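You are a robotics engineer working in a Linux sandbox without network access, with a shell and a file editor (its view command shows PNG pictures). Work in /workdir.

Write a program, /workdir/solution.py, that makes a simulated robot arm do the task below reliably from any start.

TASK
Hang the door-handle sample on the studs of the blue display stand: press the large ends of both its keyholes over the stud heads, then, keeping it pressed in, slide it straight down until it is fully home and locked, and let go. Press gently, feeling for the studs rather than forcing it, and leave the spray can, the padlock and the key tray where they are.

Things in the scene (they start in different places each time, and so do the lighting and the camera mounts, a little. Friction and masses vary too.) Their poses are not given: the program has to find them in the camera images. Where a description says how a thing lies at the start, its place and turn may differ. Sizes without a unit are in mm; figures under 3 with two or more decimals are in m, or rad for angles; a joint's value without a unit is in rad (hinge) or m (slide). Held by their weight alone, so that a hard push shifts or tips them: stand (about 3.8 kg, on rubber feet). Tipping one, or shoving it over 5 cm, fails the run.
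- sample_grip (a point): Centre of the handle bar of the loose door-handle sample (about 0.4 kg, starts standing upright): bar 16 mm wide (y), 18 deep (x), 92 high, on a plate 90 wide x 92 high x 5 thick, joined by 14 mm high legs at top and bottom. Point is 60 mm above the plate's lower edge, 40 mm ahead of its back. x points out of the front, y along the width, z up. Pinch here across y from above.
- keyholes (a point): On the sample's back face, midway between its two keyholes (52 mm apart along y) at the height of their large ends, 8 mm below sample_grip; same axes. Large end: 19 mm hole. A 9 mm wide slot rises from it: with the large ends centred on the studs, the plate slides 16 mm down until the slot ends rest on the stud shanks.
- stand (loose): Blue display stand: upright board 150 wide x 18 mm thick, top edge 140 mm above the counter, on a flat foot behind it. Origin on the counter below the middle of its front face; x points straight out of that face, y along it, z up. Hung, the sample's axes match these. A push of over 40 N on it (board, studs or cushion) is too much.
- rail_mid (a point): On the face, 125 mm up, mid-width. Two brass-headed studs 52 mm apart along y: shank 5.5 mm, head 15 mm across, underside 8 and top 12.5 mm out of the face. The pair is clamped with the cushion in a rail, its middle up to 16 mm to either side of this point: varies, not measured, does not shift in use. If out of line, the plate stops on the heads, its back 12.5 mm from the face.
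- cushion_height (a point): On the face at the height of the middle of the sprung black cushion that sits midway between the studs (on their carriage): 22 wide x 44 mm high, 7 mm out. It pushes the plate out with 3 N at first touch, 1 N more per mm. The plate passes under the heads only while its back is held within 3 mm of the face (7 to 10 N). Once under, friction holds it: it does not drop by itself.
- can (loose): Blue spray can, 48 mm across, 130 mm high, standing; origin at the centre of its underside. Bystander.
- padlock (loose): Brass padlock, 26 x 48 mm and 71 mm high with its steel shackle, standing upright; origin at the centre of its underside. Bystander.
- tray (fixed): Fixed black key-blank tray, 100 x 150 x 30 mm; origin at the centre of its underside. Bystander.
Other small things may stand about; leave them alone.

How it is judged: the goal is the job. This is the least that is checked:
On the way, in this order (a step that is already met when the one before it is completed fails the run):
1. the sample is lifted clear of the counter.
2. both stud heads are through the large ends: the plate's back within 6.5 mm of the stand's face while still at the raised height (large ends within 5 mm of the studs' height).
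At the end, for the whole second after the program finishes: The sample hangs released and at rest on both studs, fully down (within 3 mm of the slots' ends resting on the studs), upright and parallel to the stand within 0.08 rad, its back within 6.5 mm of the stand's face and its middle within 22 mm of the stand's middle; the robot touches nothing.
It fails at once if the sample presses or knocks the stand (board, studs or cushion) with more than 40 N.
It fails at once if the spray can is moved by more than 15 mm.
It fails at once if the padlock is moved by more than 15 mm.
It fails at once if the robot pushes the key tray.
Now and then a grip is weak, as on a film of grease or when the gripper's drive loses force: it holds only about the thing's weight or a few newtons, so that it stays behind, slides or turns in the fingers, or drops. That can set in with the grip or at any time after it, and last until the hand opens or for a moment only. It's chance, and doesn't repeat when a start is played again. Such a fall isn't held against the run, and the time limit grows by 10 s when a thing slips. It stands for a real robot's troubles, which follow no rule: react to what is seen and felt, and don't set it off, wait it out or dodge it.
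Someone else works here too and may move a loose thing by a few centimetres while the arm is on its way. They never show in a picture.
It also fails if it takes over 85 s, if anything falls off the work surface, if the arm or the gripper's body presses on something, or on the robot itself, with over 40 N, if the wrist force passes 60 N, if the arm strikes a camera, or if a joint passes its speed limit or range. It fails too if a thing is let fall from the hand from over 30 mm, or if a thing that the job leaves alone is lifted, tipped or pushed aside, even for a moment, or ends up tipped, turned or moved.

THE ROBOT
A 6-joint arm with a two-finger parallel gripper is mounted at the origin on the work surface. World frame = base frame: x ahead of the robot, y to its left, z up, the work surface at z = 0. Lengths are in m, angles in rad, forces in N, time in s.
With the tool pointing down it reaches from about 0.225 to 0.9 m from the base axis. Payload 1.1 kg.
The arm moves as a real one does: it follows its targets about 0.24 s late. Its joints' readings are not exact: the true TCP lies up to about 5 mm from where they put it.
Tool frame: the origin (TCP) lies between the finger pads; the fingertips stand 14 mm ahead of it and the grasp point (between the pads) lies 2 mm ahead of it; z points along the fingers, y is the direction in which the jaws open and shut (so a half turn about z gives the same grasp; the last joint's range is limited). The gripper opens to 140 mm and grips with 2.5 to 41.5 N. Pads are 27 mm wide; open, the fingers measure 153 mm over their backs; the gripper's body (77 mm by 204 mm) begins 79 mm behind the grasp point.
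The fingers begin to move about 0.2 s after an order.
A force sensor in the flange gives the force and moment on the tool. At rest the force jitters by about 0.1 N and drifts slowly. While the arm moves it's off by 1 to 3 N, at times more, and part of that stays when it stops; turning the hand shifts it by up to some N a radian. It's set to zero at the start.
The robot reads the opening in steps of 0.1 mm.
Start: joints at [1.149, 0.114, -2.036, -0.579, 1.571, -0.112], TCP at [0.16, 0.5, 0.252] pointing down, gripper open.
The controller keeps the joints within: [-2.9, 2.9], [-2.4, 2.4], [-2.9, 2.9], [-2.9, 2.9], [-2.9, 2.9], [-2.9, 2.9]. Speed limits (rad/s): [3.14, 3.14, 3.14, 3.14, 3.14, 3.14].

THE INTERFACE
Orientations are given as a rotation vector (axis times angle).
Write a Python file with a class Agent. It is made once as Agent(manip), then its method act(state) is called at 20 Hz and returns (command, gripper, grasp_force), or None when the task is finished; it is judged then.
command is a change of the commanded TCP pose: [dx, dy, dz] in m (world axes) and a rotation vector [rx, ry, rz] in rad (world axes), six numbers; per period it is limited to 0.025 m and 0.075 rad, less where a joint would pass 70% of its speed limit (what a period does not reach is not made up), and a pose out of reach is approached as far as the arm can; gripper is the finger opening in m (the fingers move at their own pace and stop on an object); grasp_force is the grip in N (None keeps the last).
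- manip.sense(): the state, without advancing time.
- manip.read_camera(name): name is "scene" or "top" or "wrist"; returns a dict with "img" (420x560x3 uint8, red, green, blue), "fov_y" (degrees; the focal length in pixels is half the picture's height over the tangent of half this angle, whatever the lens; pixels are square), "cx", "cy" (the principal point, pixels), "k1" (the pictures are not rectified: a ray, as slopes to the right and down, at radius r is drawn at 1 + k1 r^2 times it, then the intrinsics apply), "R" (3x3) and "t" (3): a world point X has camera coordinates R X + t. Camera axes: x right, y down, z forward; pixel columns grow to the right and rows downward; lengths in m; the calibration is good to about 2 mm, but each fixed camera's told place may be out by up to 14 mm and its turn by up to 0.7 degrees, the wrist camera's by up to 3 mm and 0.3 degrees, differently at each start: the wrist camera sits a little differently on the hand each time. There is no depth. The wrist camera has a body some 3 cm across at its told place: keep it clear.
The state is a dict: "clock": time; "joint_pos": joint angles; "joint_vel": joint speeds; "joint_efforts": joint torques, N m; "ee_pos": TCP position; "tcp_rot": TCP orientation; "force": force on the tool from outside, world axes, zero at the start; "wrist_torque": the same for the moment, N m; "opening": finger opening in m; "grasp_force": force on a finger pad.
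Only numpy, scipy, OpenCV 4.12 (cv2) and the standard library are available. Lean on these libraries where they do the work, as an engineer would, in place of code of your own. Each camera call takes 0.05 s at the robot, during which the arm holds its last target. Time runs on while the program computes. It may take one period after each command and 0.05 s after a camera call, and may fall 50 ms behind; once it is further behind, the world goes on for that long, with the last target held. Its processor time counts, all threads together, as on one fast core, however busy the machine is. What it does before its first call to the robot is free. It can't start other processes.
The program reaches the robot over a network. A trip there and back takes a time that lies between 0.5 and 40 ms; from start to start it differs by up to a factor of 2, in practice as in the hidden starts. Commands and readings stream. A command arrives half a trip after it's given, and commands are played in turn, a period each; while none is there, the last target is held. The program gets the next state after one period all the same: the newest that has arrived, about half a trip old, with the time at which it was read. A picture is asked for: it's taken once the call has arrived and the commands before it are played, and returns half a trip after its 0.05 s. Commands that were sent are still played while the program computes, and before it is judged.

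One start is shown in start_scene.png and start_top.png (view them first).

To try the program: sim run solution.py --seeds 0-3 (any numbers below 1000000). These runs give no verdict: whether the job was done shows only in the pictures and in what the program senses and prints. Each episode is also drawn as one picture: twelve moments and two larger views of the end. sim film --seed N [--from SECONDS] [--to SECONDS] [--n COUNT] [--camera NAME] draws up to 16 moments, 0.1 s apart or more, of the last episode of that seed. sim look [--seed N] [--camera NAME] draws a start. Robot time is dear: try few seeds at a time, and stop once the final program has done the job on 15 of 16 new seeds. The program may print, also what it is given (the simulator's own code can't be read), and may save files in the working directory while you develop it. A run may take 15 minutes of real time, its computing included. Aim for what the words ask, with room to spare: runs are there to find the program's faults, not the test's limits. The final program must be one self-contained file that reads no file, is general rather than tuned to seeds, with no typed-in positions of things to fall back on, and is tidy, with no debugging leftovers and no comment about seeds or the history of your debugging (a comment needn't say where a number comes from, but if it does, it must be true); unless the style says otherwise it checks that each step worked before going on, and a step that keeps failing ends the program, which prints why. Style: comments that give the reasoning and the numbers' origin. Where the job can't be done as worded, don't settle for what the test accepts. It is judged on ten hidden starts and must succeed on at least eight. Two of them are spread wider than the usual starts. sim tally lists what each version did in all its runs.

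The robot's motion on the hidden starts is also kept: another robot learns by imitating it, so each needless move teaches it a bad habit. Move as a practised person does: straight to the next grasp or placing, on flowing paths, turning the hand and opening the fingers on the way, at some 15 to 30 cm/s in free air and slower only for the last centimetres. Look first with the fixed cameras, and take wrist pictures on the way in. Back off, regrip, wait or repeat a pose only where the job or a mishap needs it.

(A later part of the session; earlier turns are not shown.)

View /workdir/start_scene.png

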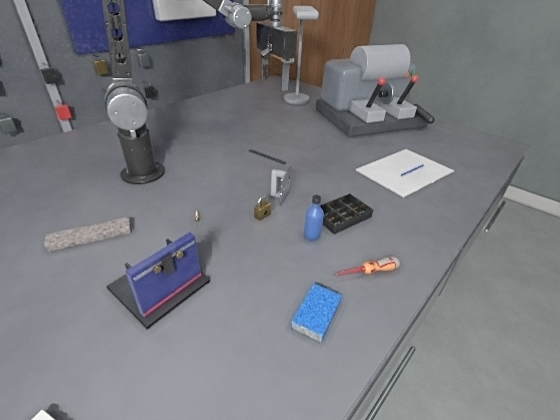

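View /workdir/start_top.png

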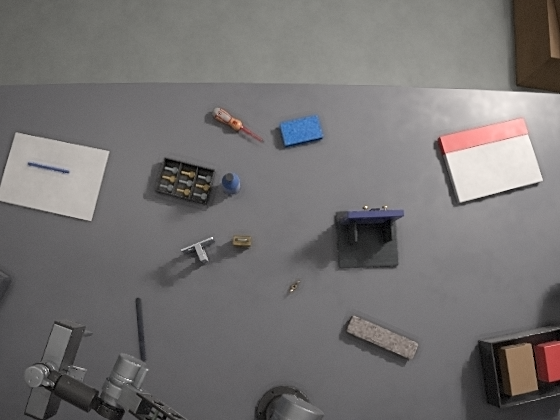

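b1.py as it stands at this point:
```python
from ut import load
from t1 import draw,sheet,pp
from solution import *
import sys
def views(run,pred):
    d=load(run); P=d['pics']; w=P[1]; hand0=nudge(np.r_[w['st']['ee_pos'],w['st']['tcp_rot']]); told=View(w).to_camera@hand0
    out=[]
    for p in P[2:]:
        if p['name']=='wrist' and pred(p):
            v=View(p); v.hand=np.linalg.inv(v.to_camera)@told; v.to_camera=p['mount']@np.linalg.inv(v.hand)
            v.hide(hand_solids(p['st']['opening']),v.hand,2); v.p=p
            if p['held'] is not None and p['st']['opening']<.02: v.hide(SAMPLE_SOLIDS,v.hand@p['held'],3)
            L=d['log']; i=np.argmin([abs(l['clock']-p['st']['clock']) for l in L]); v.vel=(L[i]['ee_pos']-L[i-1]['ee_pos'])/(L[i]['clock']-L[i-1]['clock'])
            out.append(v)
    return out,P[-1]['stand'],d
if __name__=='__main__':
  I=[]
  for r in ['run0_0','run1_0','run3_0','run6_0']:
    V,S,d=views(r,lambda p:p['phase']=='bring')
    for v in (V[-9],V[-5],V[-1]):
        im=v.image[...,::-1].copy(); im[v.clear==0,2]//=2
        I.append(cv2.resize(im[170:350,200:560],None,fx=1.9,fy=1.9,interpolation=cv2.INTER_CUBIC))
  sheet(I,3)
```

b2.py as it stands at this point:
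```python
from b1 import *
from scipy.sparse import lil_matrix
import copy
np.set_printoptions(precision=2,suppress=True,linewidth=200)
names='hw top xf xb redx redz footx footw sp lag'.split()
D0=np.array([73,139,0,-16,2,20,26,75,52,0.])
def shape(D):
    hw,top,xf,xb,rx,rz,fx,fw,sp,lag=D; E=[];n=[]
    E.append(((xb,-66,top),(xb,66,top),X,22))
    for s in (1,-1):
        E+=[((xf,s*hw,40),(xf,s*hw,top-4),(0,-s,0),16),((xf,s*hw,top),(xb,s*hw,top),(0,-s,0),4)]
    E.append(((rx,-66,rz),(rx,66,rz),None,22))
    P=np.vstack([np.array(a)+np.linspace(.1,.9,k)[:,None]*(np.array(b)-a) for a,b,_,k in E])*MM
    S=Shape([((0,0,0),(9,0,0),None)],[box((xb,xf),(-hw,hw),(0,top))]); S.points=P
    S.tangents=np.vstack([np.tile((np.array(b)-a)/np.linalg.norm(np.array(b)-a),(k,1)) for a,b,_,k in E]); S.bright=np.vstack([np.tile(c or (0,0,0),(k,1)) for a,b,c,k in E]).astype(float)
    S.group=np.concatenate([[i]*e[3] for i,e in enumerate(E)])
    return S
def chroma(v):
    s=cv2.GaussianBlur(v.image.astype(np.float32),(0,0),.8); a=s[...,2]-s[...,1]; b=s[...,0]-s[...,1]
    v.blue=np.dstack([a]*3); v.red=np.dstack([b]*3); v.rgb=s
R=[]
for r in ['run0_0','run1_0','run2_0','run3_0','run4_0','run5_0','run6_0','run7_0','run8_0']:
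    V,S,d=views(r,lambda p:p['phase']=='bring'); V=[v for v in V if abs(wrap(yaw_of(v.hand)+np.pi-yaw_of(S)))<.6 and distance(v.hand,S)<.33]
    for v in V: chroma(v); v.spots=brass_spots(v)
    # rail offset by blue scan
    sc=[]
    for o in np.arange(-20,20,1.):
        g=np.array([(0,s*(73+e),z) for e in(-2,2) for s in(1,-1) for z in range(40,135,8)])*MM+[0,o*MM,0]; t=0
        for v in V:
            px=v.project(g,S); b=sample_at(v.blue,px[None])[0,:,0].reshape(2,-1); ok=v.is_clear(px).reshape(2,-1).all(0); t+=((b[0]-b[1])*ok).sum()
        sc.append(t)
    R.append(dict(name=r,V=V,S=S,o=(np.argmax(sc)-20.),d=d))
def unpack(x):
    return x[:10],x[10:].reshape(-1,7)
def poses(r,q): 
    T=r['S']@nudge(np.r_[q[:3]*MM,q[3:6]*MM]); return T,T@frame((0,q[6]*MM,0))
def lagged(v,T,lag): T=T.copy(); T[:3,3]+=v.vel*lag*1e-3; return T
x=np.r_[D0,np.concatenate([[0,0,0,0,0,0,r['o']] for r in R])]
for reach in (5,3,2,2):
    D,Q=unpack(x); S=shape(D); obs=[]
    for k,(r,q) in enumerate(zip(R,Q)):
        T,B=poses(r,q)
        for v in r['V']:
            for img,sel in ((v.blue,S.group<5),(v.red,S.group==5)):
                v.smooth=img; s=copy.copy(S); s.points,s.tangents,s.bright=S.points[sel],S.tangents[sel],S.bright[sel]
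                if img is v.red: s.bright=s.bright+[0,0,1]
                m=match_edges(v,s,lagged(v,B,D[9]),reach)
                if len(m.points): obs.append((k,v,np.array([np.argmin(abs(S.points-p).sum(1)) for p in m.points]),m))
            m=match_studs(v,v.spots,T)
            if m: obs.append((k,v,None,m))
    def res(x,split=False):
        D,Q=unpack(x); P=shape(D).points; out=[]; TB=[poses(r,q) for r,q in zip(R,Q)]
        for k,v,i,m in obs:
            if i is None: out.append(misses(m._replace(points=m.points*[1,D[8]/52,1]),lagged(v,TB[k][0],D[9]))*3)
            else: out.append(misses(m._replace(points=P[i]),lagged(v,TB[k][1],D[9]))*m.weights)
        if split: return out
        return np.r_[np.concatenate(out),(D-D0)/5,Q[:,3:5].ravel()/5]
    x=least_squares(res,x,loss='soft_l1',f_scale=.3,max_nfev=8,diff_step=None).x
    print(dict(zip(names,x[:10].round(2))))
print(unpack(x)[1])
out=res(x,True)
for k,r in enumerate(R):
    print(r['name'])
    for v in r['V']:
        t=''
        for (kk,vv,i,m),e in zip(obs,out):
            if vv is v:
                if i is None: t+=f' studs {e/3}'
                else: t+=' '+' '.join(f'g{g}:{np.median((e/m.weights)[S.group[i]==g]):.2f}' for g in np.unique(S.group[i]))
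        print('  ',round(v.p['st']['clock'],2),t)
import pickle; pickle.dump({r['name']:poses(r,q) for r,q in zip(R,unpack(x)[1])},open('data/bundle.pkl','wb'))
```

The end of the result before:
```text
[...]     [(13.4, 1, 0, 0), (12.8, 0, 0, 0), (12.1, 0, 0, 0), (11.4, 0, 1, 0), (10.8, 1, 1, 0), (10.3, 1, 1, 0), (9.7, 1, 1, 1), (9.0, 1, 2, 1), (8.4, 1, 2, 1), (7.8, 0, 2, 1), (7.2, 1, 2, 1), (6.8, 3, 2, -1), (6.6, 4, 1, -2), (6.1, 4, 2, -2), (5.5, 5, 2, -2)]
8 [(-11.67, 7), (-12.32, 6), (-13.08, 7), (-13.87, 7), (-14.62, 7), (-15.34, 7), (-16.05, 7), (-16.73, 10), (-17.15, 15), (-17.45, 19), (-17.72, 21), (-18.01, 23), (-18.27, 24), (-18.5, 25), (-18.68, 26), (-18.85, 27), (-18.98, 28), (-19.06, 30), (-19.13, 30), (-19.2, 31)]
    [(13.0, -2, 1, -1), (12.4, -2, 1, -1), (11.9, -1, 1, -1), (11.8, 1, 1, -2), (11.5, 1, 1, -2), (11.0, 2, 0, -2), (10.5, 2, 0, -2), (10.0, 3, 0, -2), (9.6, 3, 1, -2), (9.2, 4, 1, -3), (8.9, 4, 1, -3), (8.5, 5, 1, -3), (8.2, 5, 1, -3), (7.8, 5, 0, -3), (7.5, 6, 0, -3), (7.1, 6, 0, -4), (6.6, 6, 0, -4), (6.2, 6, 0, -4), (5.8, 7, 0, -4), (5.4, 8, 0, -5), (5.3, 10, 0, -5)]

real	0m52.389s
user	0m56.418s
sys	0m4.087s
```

```bash
cd /workdir; cat > b3.py <<'E'
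from b1 import *
import pickle
Bn=pickle.load(open('data/bundle.pkl','rb'))
oc=[(26+10.28*np.cos(a),52+10.28*np.sin(a)) for a in np.pi/8+np.arange(9)*np.pi/4]
E=[((5,*oc[i]),(5,*oc[i+1]),None) for i in range(8)]+[((5,45,0),(5,45,60),None),((5,10,0),(5,45,0),None),((49,-6,0),(49,6,0),None),((49,-6,92),(49,6,92),None),((31,-6,92),(31,6,92),None)]
S=Shape(E,spacing=3)
rows=[]
for s in (0,1,2,3,4,5,6,7):
    V,St,d=views(f'run{s}_0',lambda p:p['held'] is not None)
    pick=[V[0],[v for v in V if v.p['phase']=='bring'][-1]]+[v for v in V[1:] if v.p['phase']!='bring'][:2]
    pick+=[pick[-1]]*(4-len(pick))
    for v in pick:
        k=4.5; c=v.project(np.array([.02,.015,.035]),v.hand@v.p['held']); x0,y0=int(c[0]-50),int(c[1]-58)
        im=cv2.resize(v.image[y0:y0+100,x0:x0+106,::-1],None,fx=k,fy=k,interpolation=cv2.INTER_CUBIC)
        for q in v.project(S.points,v.hand@v.p['held']): cv2.circle(im,tuple(((q-[x0,y0]+.5)*k-.5).round().astype(int)),1,(0,0,255),-1)
        a=np.arange(0,6.28,.3); ring=np.c_[a*0+12.5,26+7.5*np.cos(a),125+7.5*np.sin(a)]*MM
        for q in v.project(ring,Bn[f'run{s}_0'][0]): cv2.circle(im,tuple(((q-[x0,y0]+.5)*k-.5).round().astype(int)),1,(0,255,0),-1)
        cv2.putText(im,f"{s} {v.p['st']['clock']:.1f}",(3,15),0,.5,(0,255,255)); rows.append(im)
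sheet(rows[:16],4); sheet(rows[16:],4,'m2.png')
E
python3 b3.py
```

View /workdir/m1.png

View /workdir/m2.png

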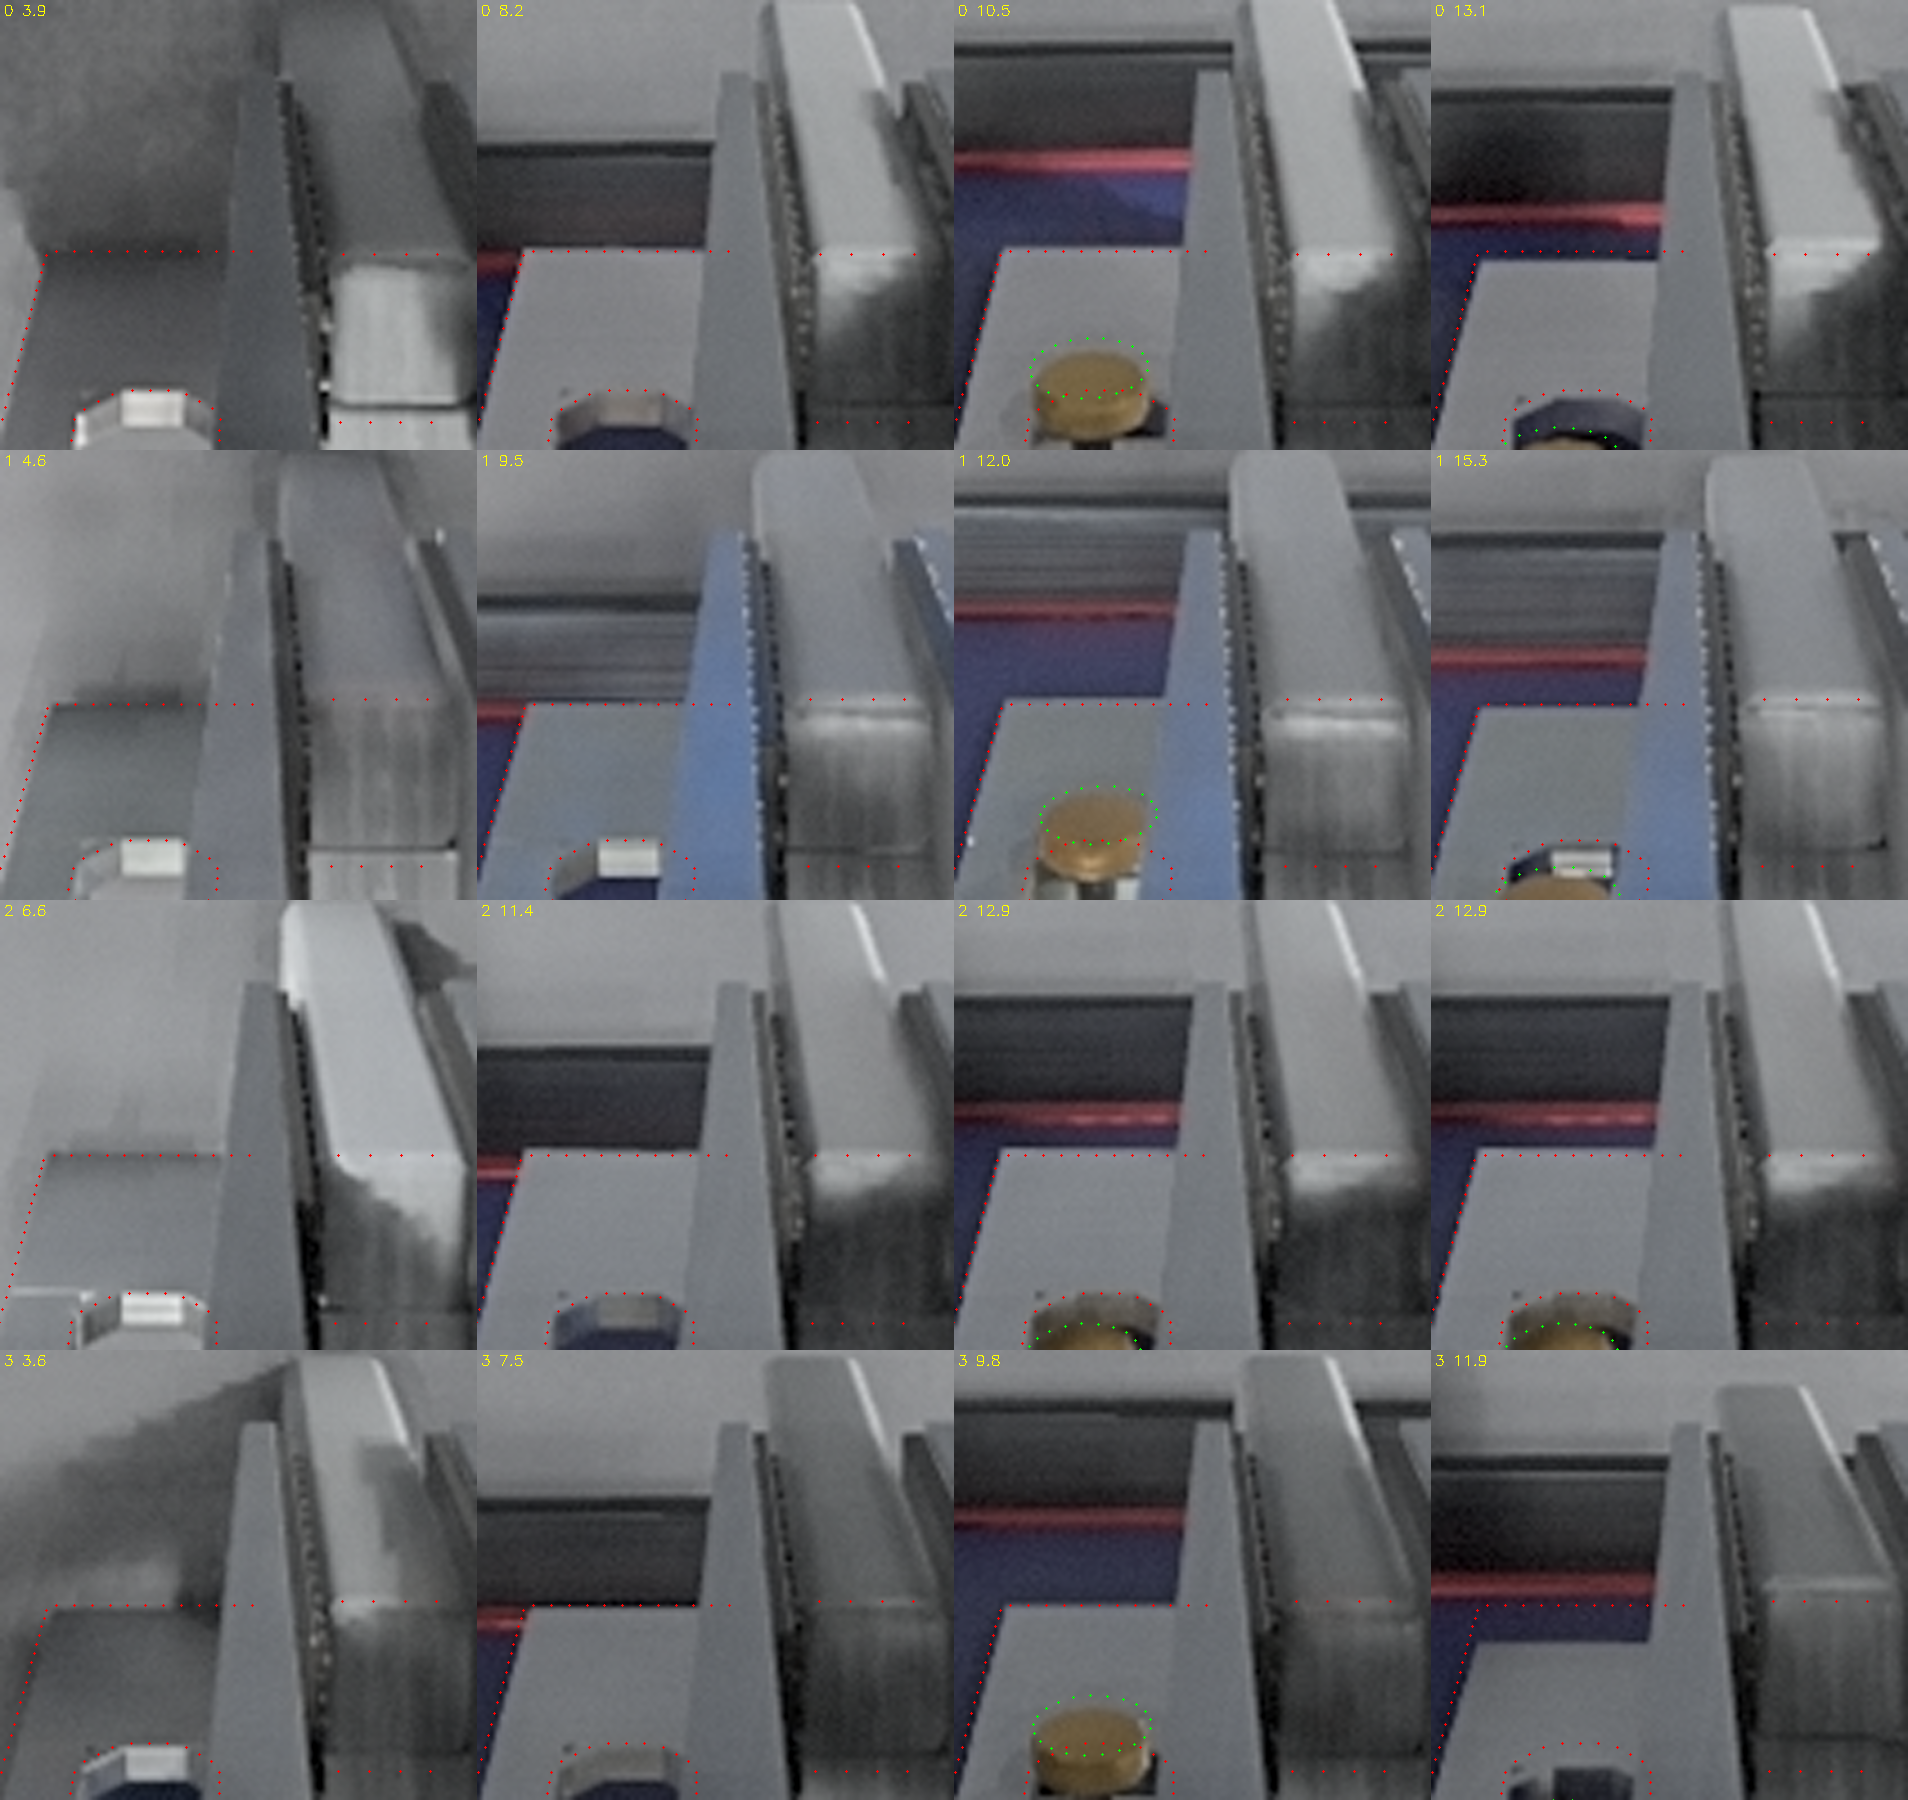

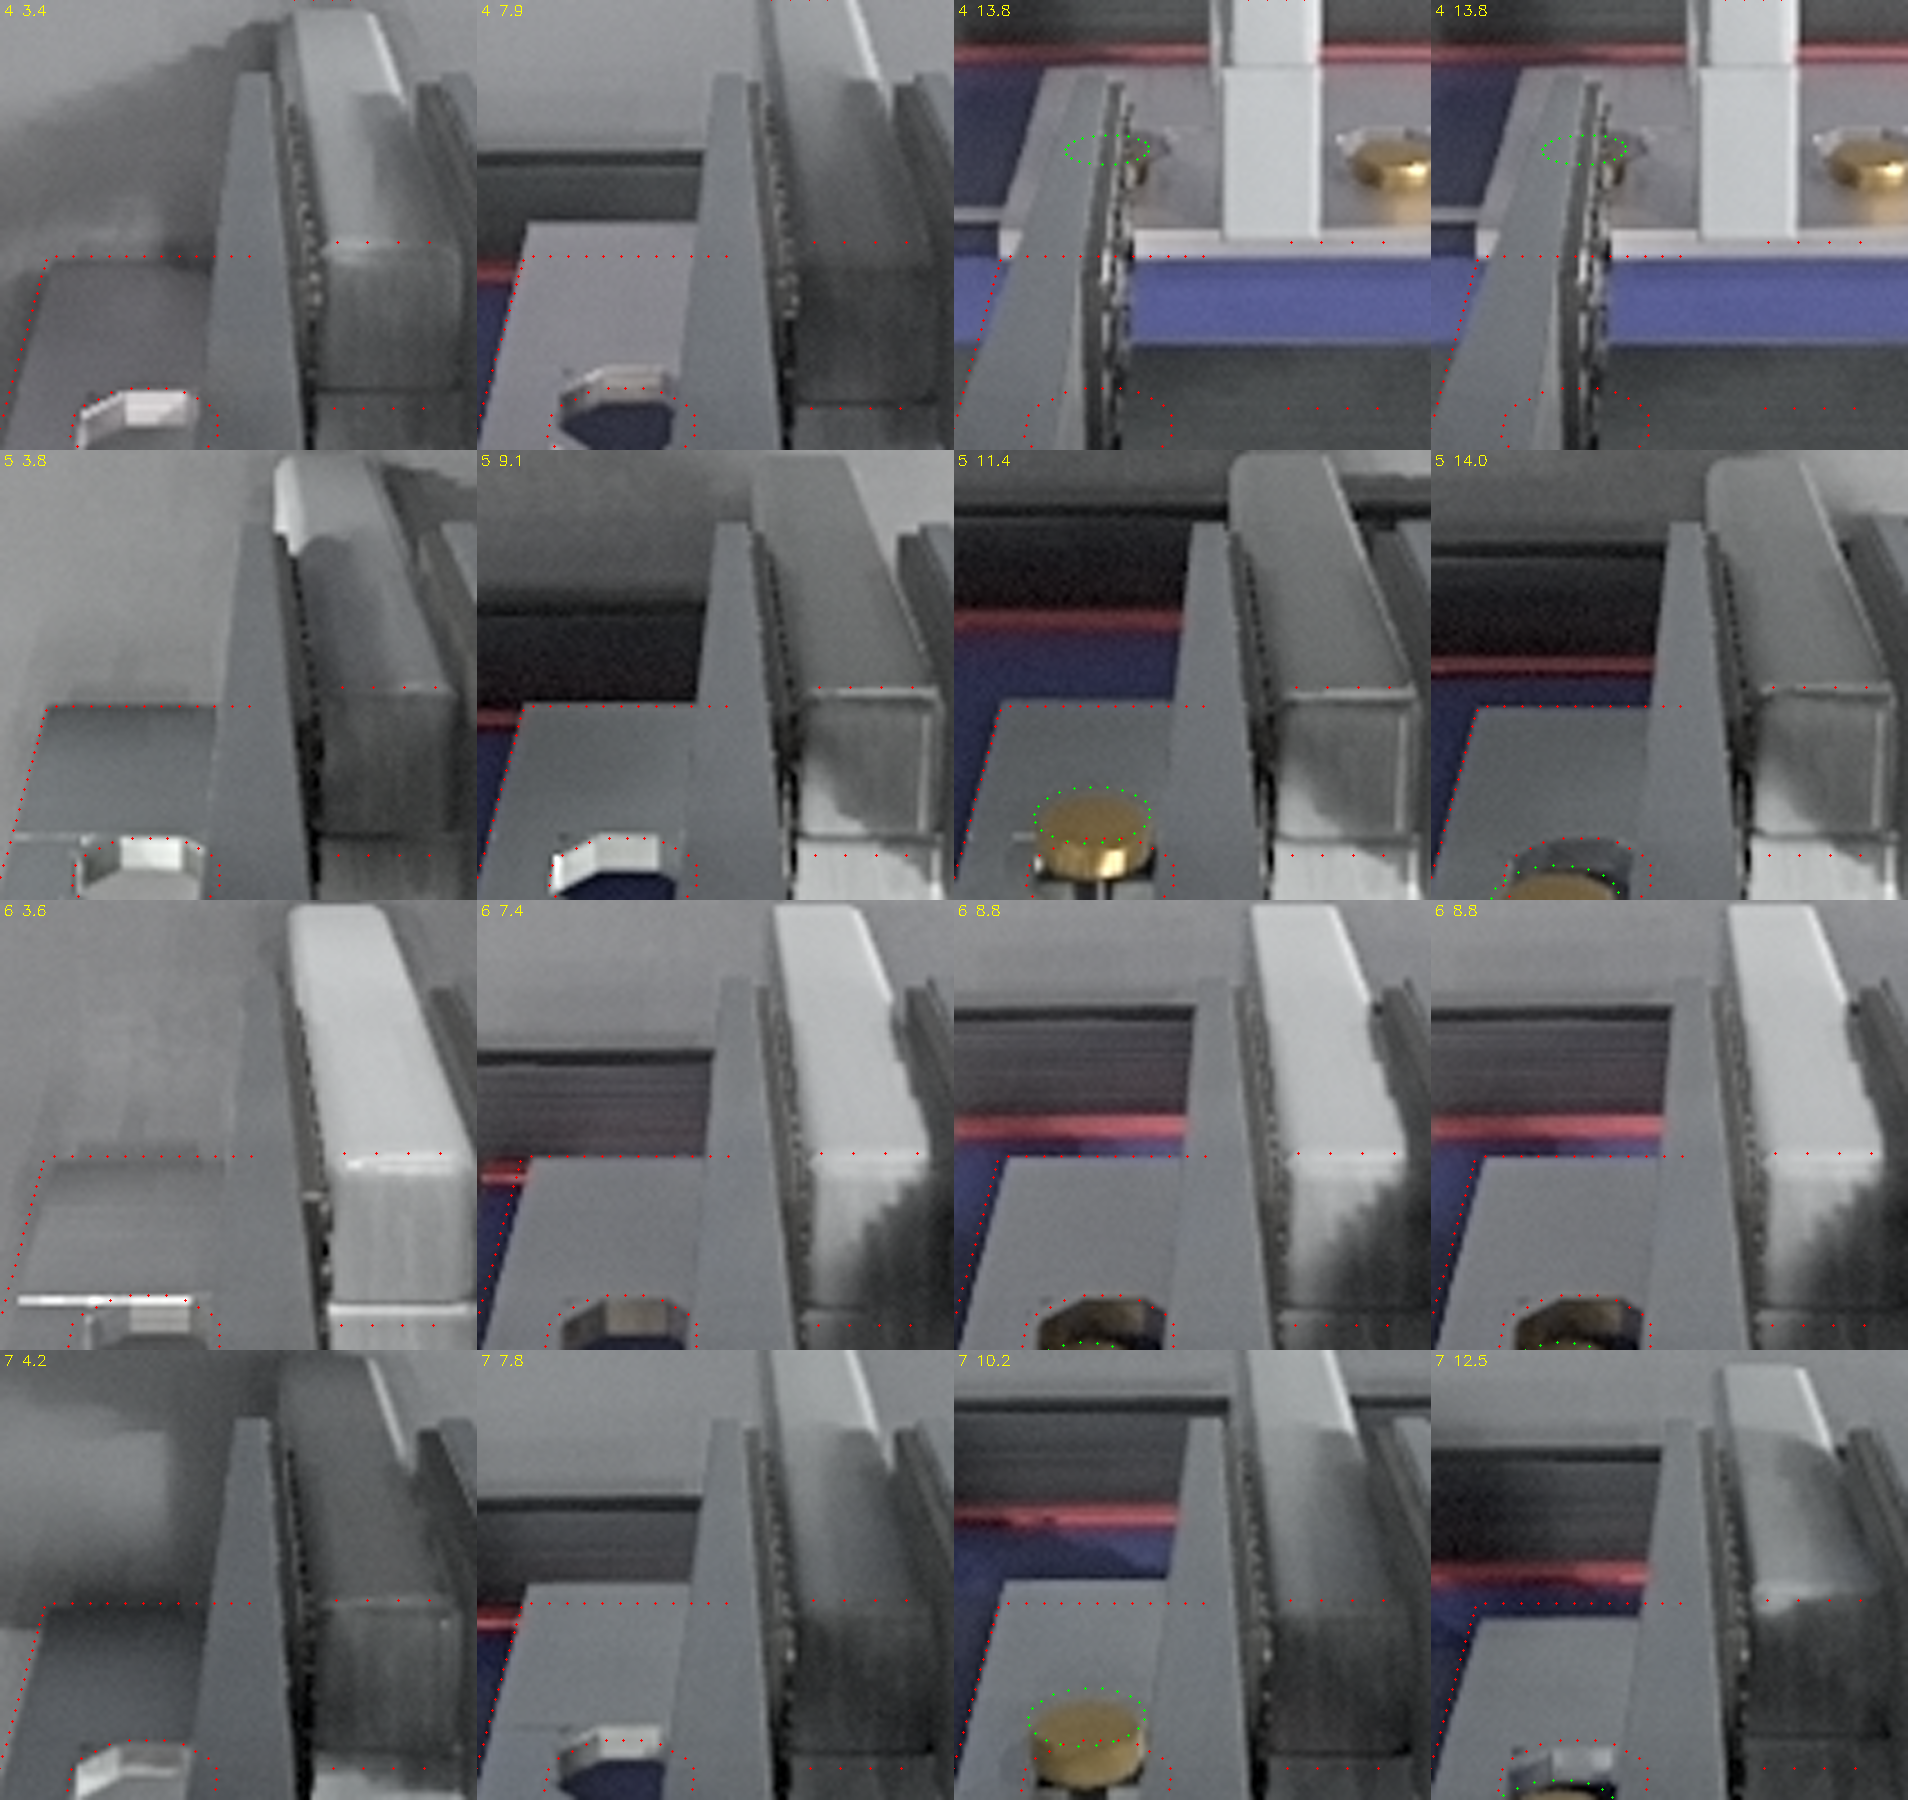

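```bash
cd /workdir; cat > b4.py <<'E'
from b1 import *
np.set_printoptions(precision=2,suppress=True,linewidth=200)
def front(piv):
    E=[]
    def chain(pts,x=5): 
        for a,b in zip(pts,pts[1:]): E.append(((x,*a),(x,*b),None))
    for s in (1,-1):
        chain([(s*9,0),(s*44.8,0),(s*44.8,92),(s*9,92)])
        k=[(4.5,20.5),(4.5,9.5),(9.5,3.9),(9.5,-3.9),(3.9,-9.5),(-3.9,-9.5),(-9.5,-3.9),(-9.5,3.9),(-4.5,9.5),(-4.5,20.5)]
        chain([(s*26+y,52+z) for y,z in k]); chain([(s*26+y,52+z) for y,z in k[4:6]])
    E+=[((48.5,-6,0),(48.5,6,0),None)]*2
    S=Shape(E,SAMPLE_SOLIDS); S.points=S.points-piv; S.solids=S.solids-piv; return S
piv=np.array([.04,0,.074]); S=front(piv); I=[]
for s in range(8):
    V,St,d=views(f'run{s}_0',lambda p:p['held'] is not None and p['phase']=='bring')
    print(s)
    for v in V[::2]+V[-2:]:
        v.clear[:]=1; v.hide(hand_solids(v.p['st']['opening']),v.hand,1)
        T0=v.hand@v.p['held']@frame(piv)
        T,m=fit(v,S,T0,[.0005,.001,.001,0,.1,.02],(9,5,3,2))
        print('   ',round(v.p['st']['clock'],1),pp(np.linalg.inv(T0)@T),round(agreement(m,T),2),m.expected)
    for v2 in (V[0],v):
        T0=v2.hand@v.p['held']@frame(piv);T,m=fit(v2,S,T0,[.0005,.001,.001,0,.1,.02],(9,5,3,2))
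        I.append(draw(v2,S,T,m,4,(285,275),130,125))
sheet(I,4)
E
python3 b4.py
```

View /workdir/m1.png

```text
0
    6.1 [-0.01 -0.2  -0.01  0.14 -0.55 -0.  ] 0.61 49
    6.5 [ 0.   -0.16  0.05  0.08 -0.39 -0.  ] 0.84 49
    7.0 [ 0.07 -0.38 -0.13 -0.06 -0.13  0.  ] 0.78 49
    7.4 [-0.07 -0.23  0.31 -0.03 -0.41  0.  ] 0.84 49
    7.8 [-0.12 -0.13  0.43  0.04 -0.52 -0.  ] 0.86 49
    8.2 [-0.09 -0.15  0.37 -0.   -0.48  0.  ] 0.88 49
    8.0 [-0.11 -0.13  0.42  0.06 -0.68 -0.  ] 0.78 49
    8.2 [-0.09 -0.15  0.37 -0.   -0.48  0.  ] 0.88 49
1
    5.6 [ 0.17 -0.05 -0.02  0.59 -0.19 -0.  ] 0.94 69
    6.0 [ 0.05 -0.22 -0.09  0.39 -0.26 -0.  ] 1.0 70
    7.2 [ 0.07 -0.1  -0.16  0.47 -0.21 -0.  ] 0.97 70
    7.6 [ 0.07 -0.07 -0.06  0.51 -0.26 -0.  ] 0.99 69
    8.0 [-0.07 -0.06  0.43  0.54 -0.47 -0.  ] 0.88 69
    8.5 [ 0.05 -0.04  0.19  0.61 -0.43 -0.  ] 0.96 69
    8.9 [ 0.47 -0.18  0.67  1.97 -0.9  -0.02] 0.59 70
    9.3 [ 0.12  0.03  0.45  0.61 -0.56 -0.  ] 0.99 69
    9.3 [ 0.12  0.03  0.45  0.61 -0.56 -0.  ] 0.99 69
    9.5 [ 0.2   0.09  0.38  0.67 -0.34 -0.  ] 0.99 69
2
    9.2 [ 0.31  0.18  0.79  1.05 -1.17 -0.01] 0.81 75
    9.6 [ 0.24  0.27  0.93  1.07 -1.43 -0.01] 0.85 75
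    10.0 [ 0.5   0.31  0.47  1.19 -0.86 -0.01] 0.89 75
    10.5 [ 0.35 -0.03  0.77  0.87 -1.09 -0.01] 0.81 74
    10.9 [ 0.28  0.1   1.05  1.06 -1.03 -0.01] 0.93 74
    11.3 [ 0.35  0.23  1.11  1.2  -1.01 -0.01] 0.96 74
    11.3 [ 0.35  0.23  1.11  1.2  -1.01 -0.01] 0.96 74
    11.4 [ 0.3   0.3   1.15  1.24 -1.22 -0.01] 0.92 75
3
    5.5 [-0.03 -0.49 -0.07  0.53 -0.11 -0.  ] 0.89 45
    5.9 [-0.05 -0.6   0.01  0.4   0.11  0.  ] 0.82 45
    6.3 [-0.08 -0.57  0.09  0.38  0.03  0.  ] 0.96 45
    6.8 [-0.09 -0.52  0.14  0.38 -0.   -0.  ] 0.98 46
    7.2 [-0.08 -0.54  0.09  0.33  0.04  0.  ] 0.93 46
    7.5 [-0.12 -0.53  0.31  0.42 -0.07 -0.  ] 0.98 46
    7.4 [-0.12 -0.53  0.3   0.41 -0.16 -0.  ] 1.0 46
    7.5 [-0.12 -0.53  0.31  0.42 -0.07 -0.  ] 0.98 46
4
    6.0 [-0.07  0.02  0.22  0.2   1.74  0.  ] 0.52 40
    6.4 [ 0.15 -0.42 -0.3   0.56 -3.72 -0.02] 0.98 59
    6.8 [ 0.12 -0.46 -0.27  0.43 -3.79 -0.01] 0.98 57
    7.9 [ 0.06 -0.46 -0.15  0.37 -3.93 -0.01] 0.96 57
    7.0 [ 0.02 -0.49 -0.27  0.3  -3.85 -0.01] 0.95 55
    7.9 [ 0.06 -0.46 -0.15  0.37 -3.93 -0.01] 0.96 57
5
    6.9 [ 0.09 -0.17 -0.3  -0.07 -0.22  0.  ] 1.0 43
    7.3 [ 0.12 -0.17 -0.35 -0.07 -0.19  0.  ] 1.0 43
    7.7 [ 0.1  -0.14 -0.31 -0.   -0.26  0.  ] 1.0 43
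    8.2 [ 0.04 -0.07 -0.09 -0.11 -0.39  0.  ] 0.95 44
    8.6 [-0.01 -0.01  0.03 -0.02 -0.48  0.  ] 0.98 44
    9.0 [ 0.03 -0.08 -0.05 -0.13 -0.41  0.  ] 0.95 44
    9.0 [ 0.03 -0.08 -0.05 -0.13 -0.41  0.  ] 0.95 44
    9.1 [ 0.03 -0.07 -0.05 -0.11 -0.42  0.  ] 0.98 44
6
    5.6 [-0.05 -0.84  0.01  0.84 -0.08 -0.  ] 0.85 48
    6.0 [-0.01 -0.89  0.06  0.69  0.02  0.  ] 0.83 48
    6.5 [-0.08 -0.96  0.16  0.69 -0.19 -0.  ] 0.96 48
    6.9 [-0.1  -0.94  0.2   0.63 -0.19 -0.  ] 0.96 48
    7.3 [-0.15 -0.74  0.41  0.89 -0.62 -0.  ] 0.94 47
    7.3 [-0.15 -0.74  0.41  0.89 -0.62 -0.  ] 0.94 47
    7.4 [-0.12 -0.89  0.26  0.67 -0.27 -0.  ] 0.94 48
7
    5.7 [ 0.07 -0.73 -0.53  0.19 -2.07 -0.  ] 0.93 59
    6.1 [-0.01 -0.62 -0.41  0.18 -2.2  -0.  ] 0.95 56
    6.5 [ 0.12 -0.59 -0.48  0.27 -2.11 -0.01] 0.96 56
    7.0 [ 0.06 -0.53 -0.37  0.28 -2.2  -0.01] 0.98 56
    7.4 [-0.01 -0.64 -0.34  0.08 -2.23 -0.  ] 0.89 55
    7.8 [ 0.03 -0.66 -0.33  0.12 -2.19 -0.  ] 0.93 58
    7.6 [ 0.24 -0.44 -0.17  0.55 -2.23 -0.01] 0.91 65
    7.8 [ 0.03 -0.66 -0.33  0.12 -2.19 -0.  ] 0.93 58
```

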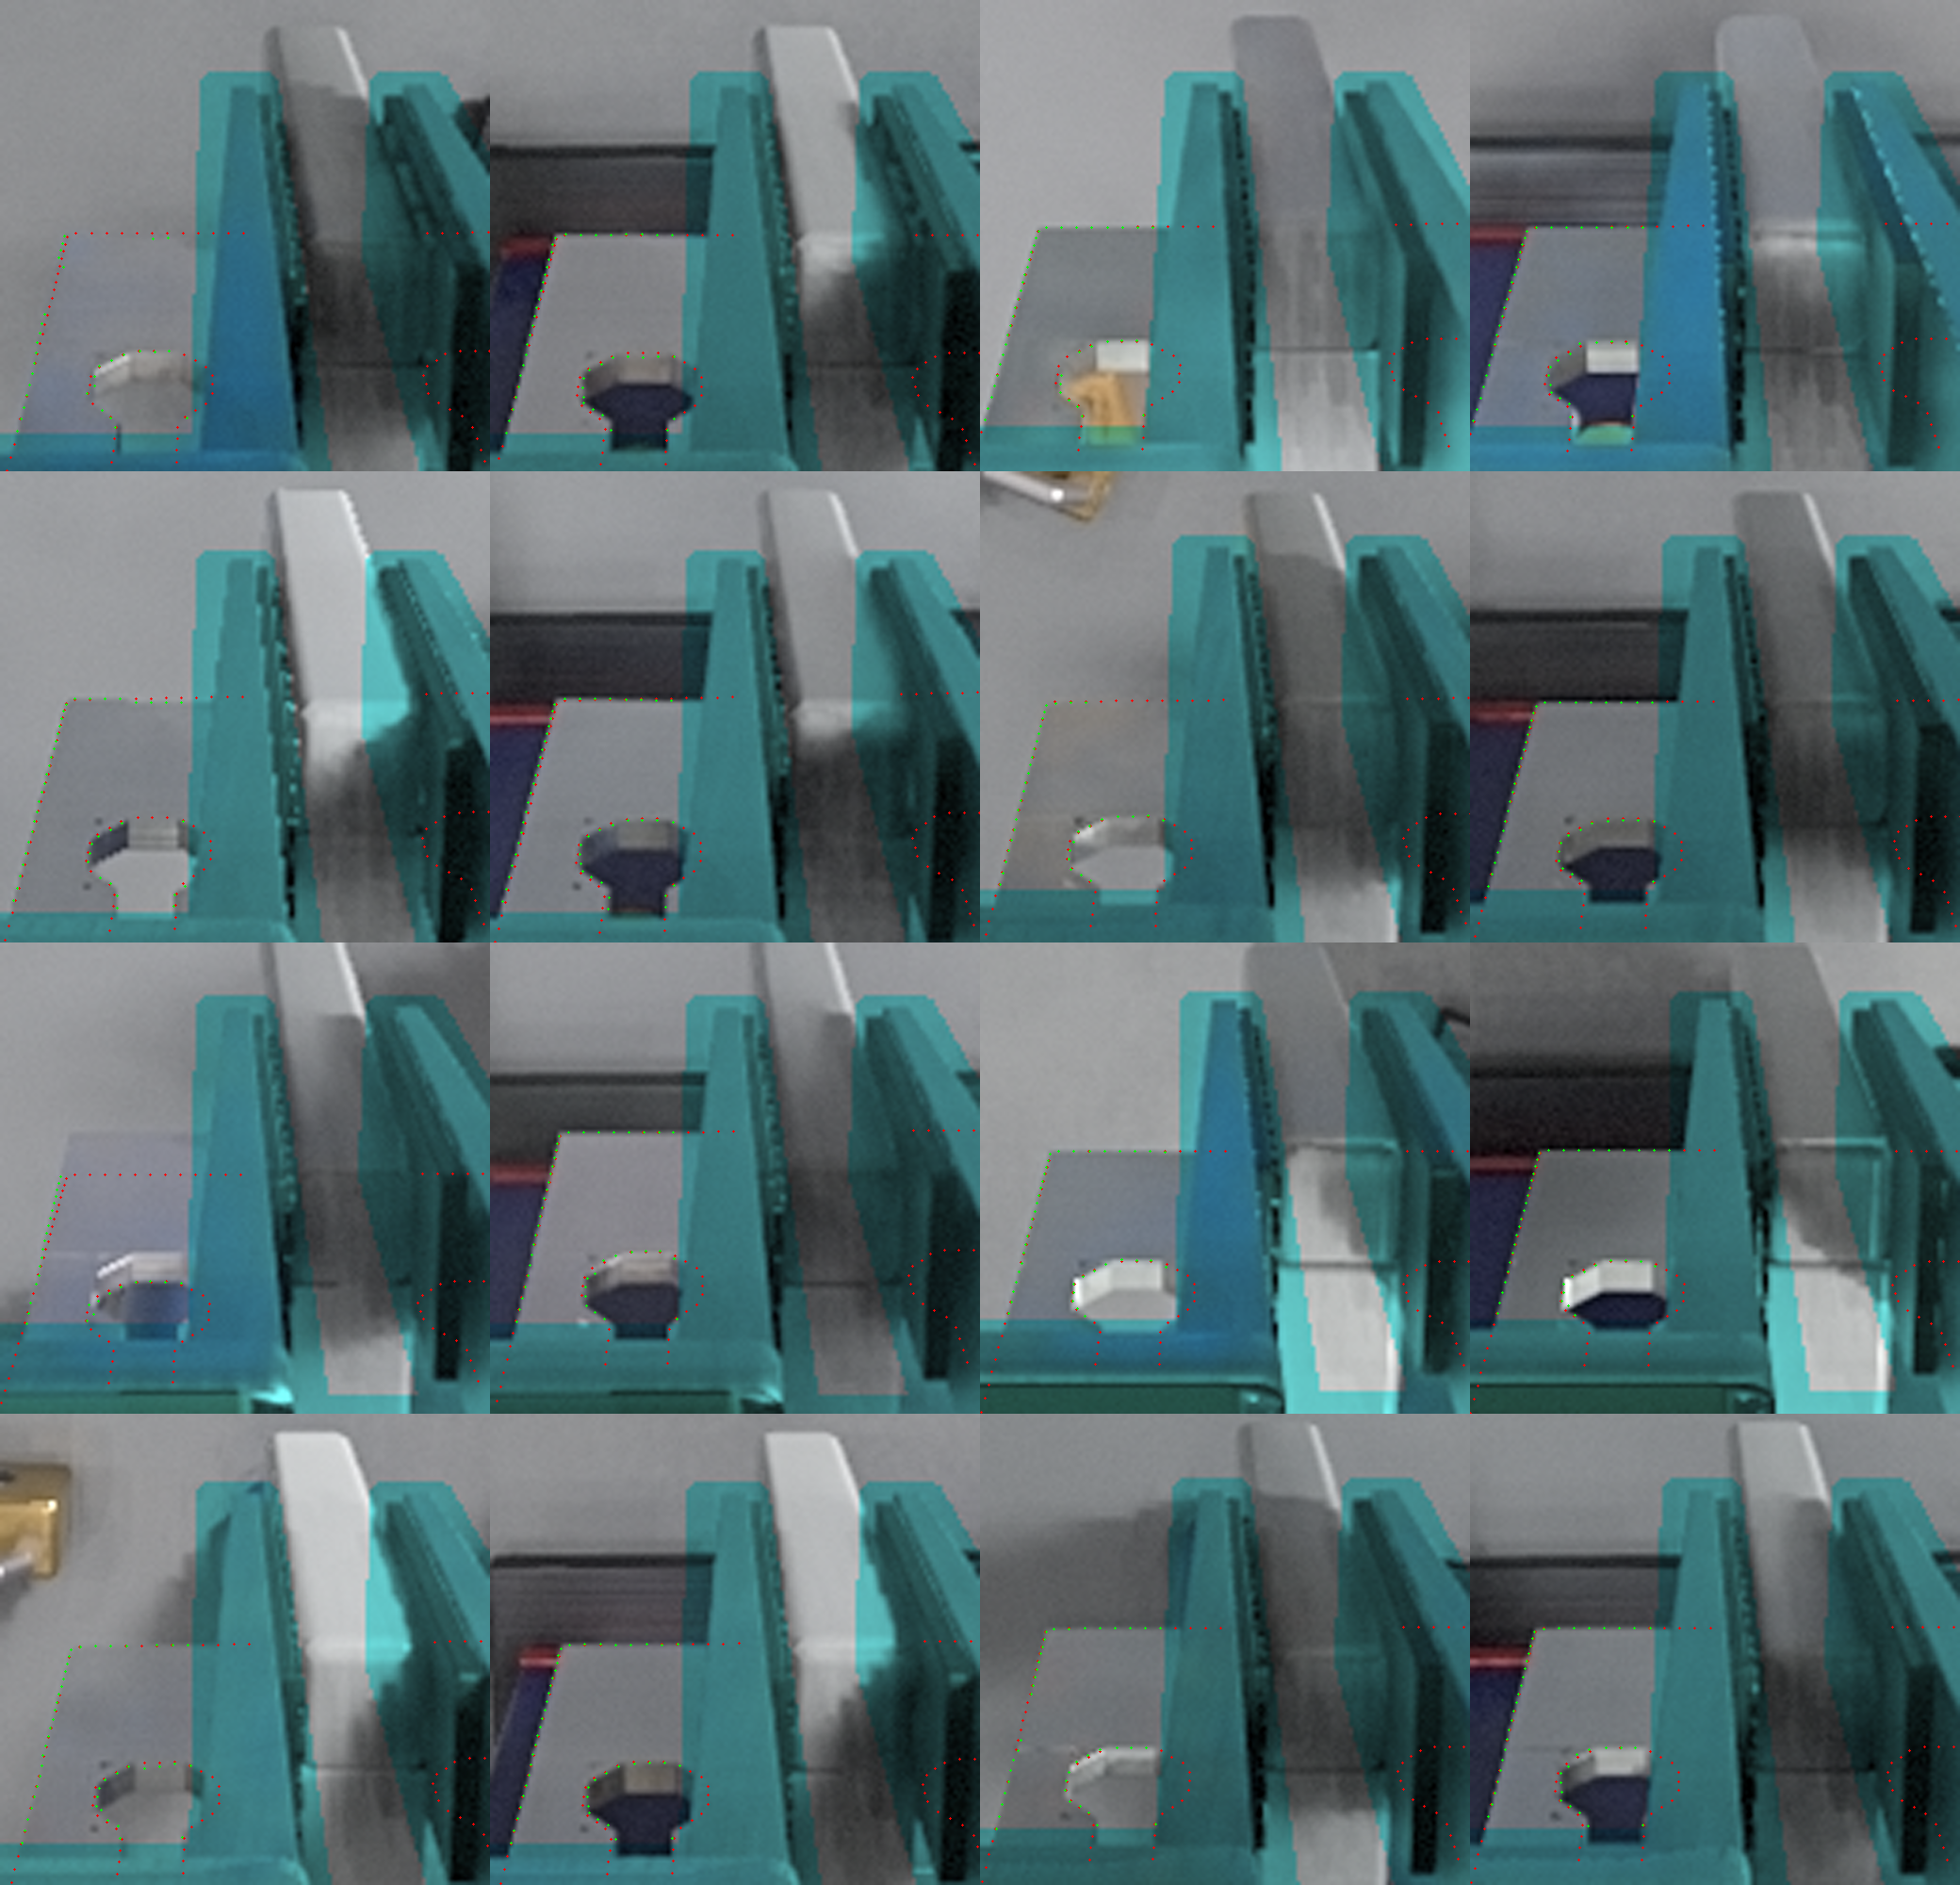

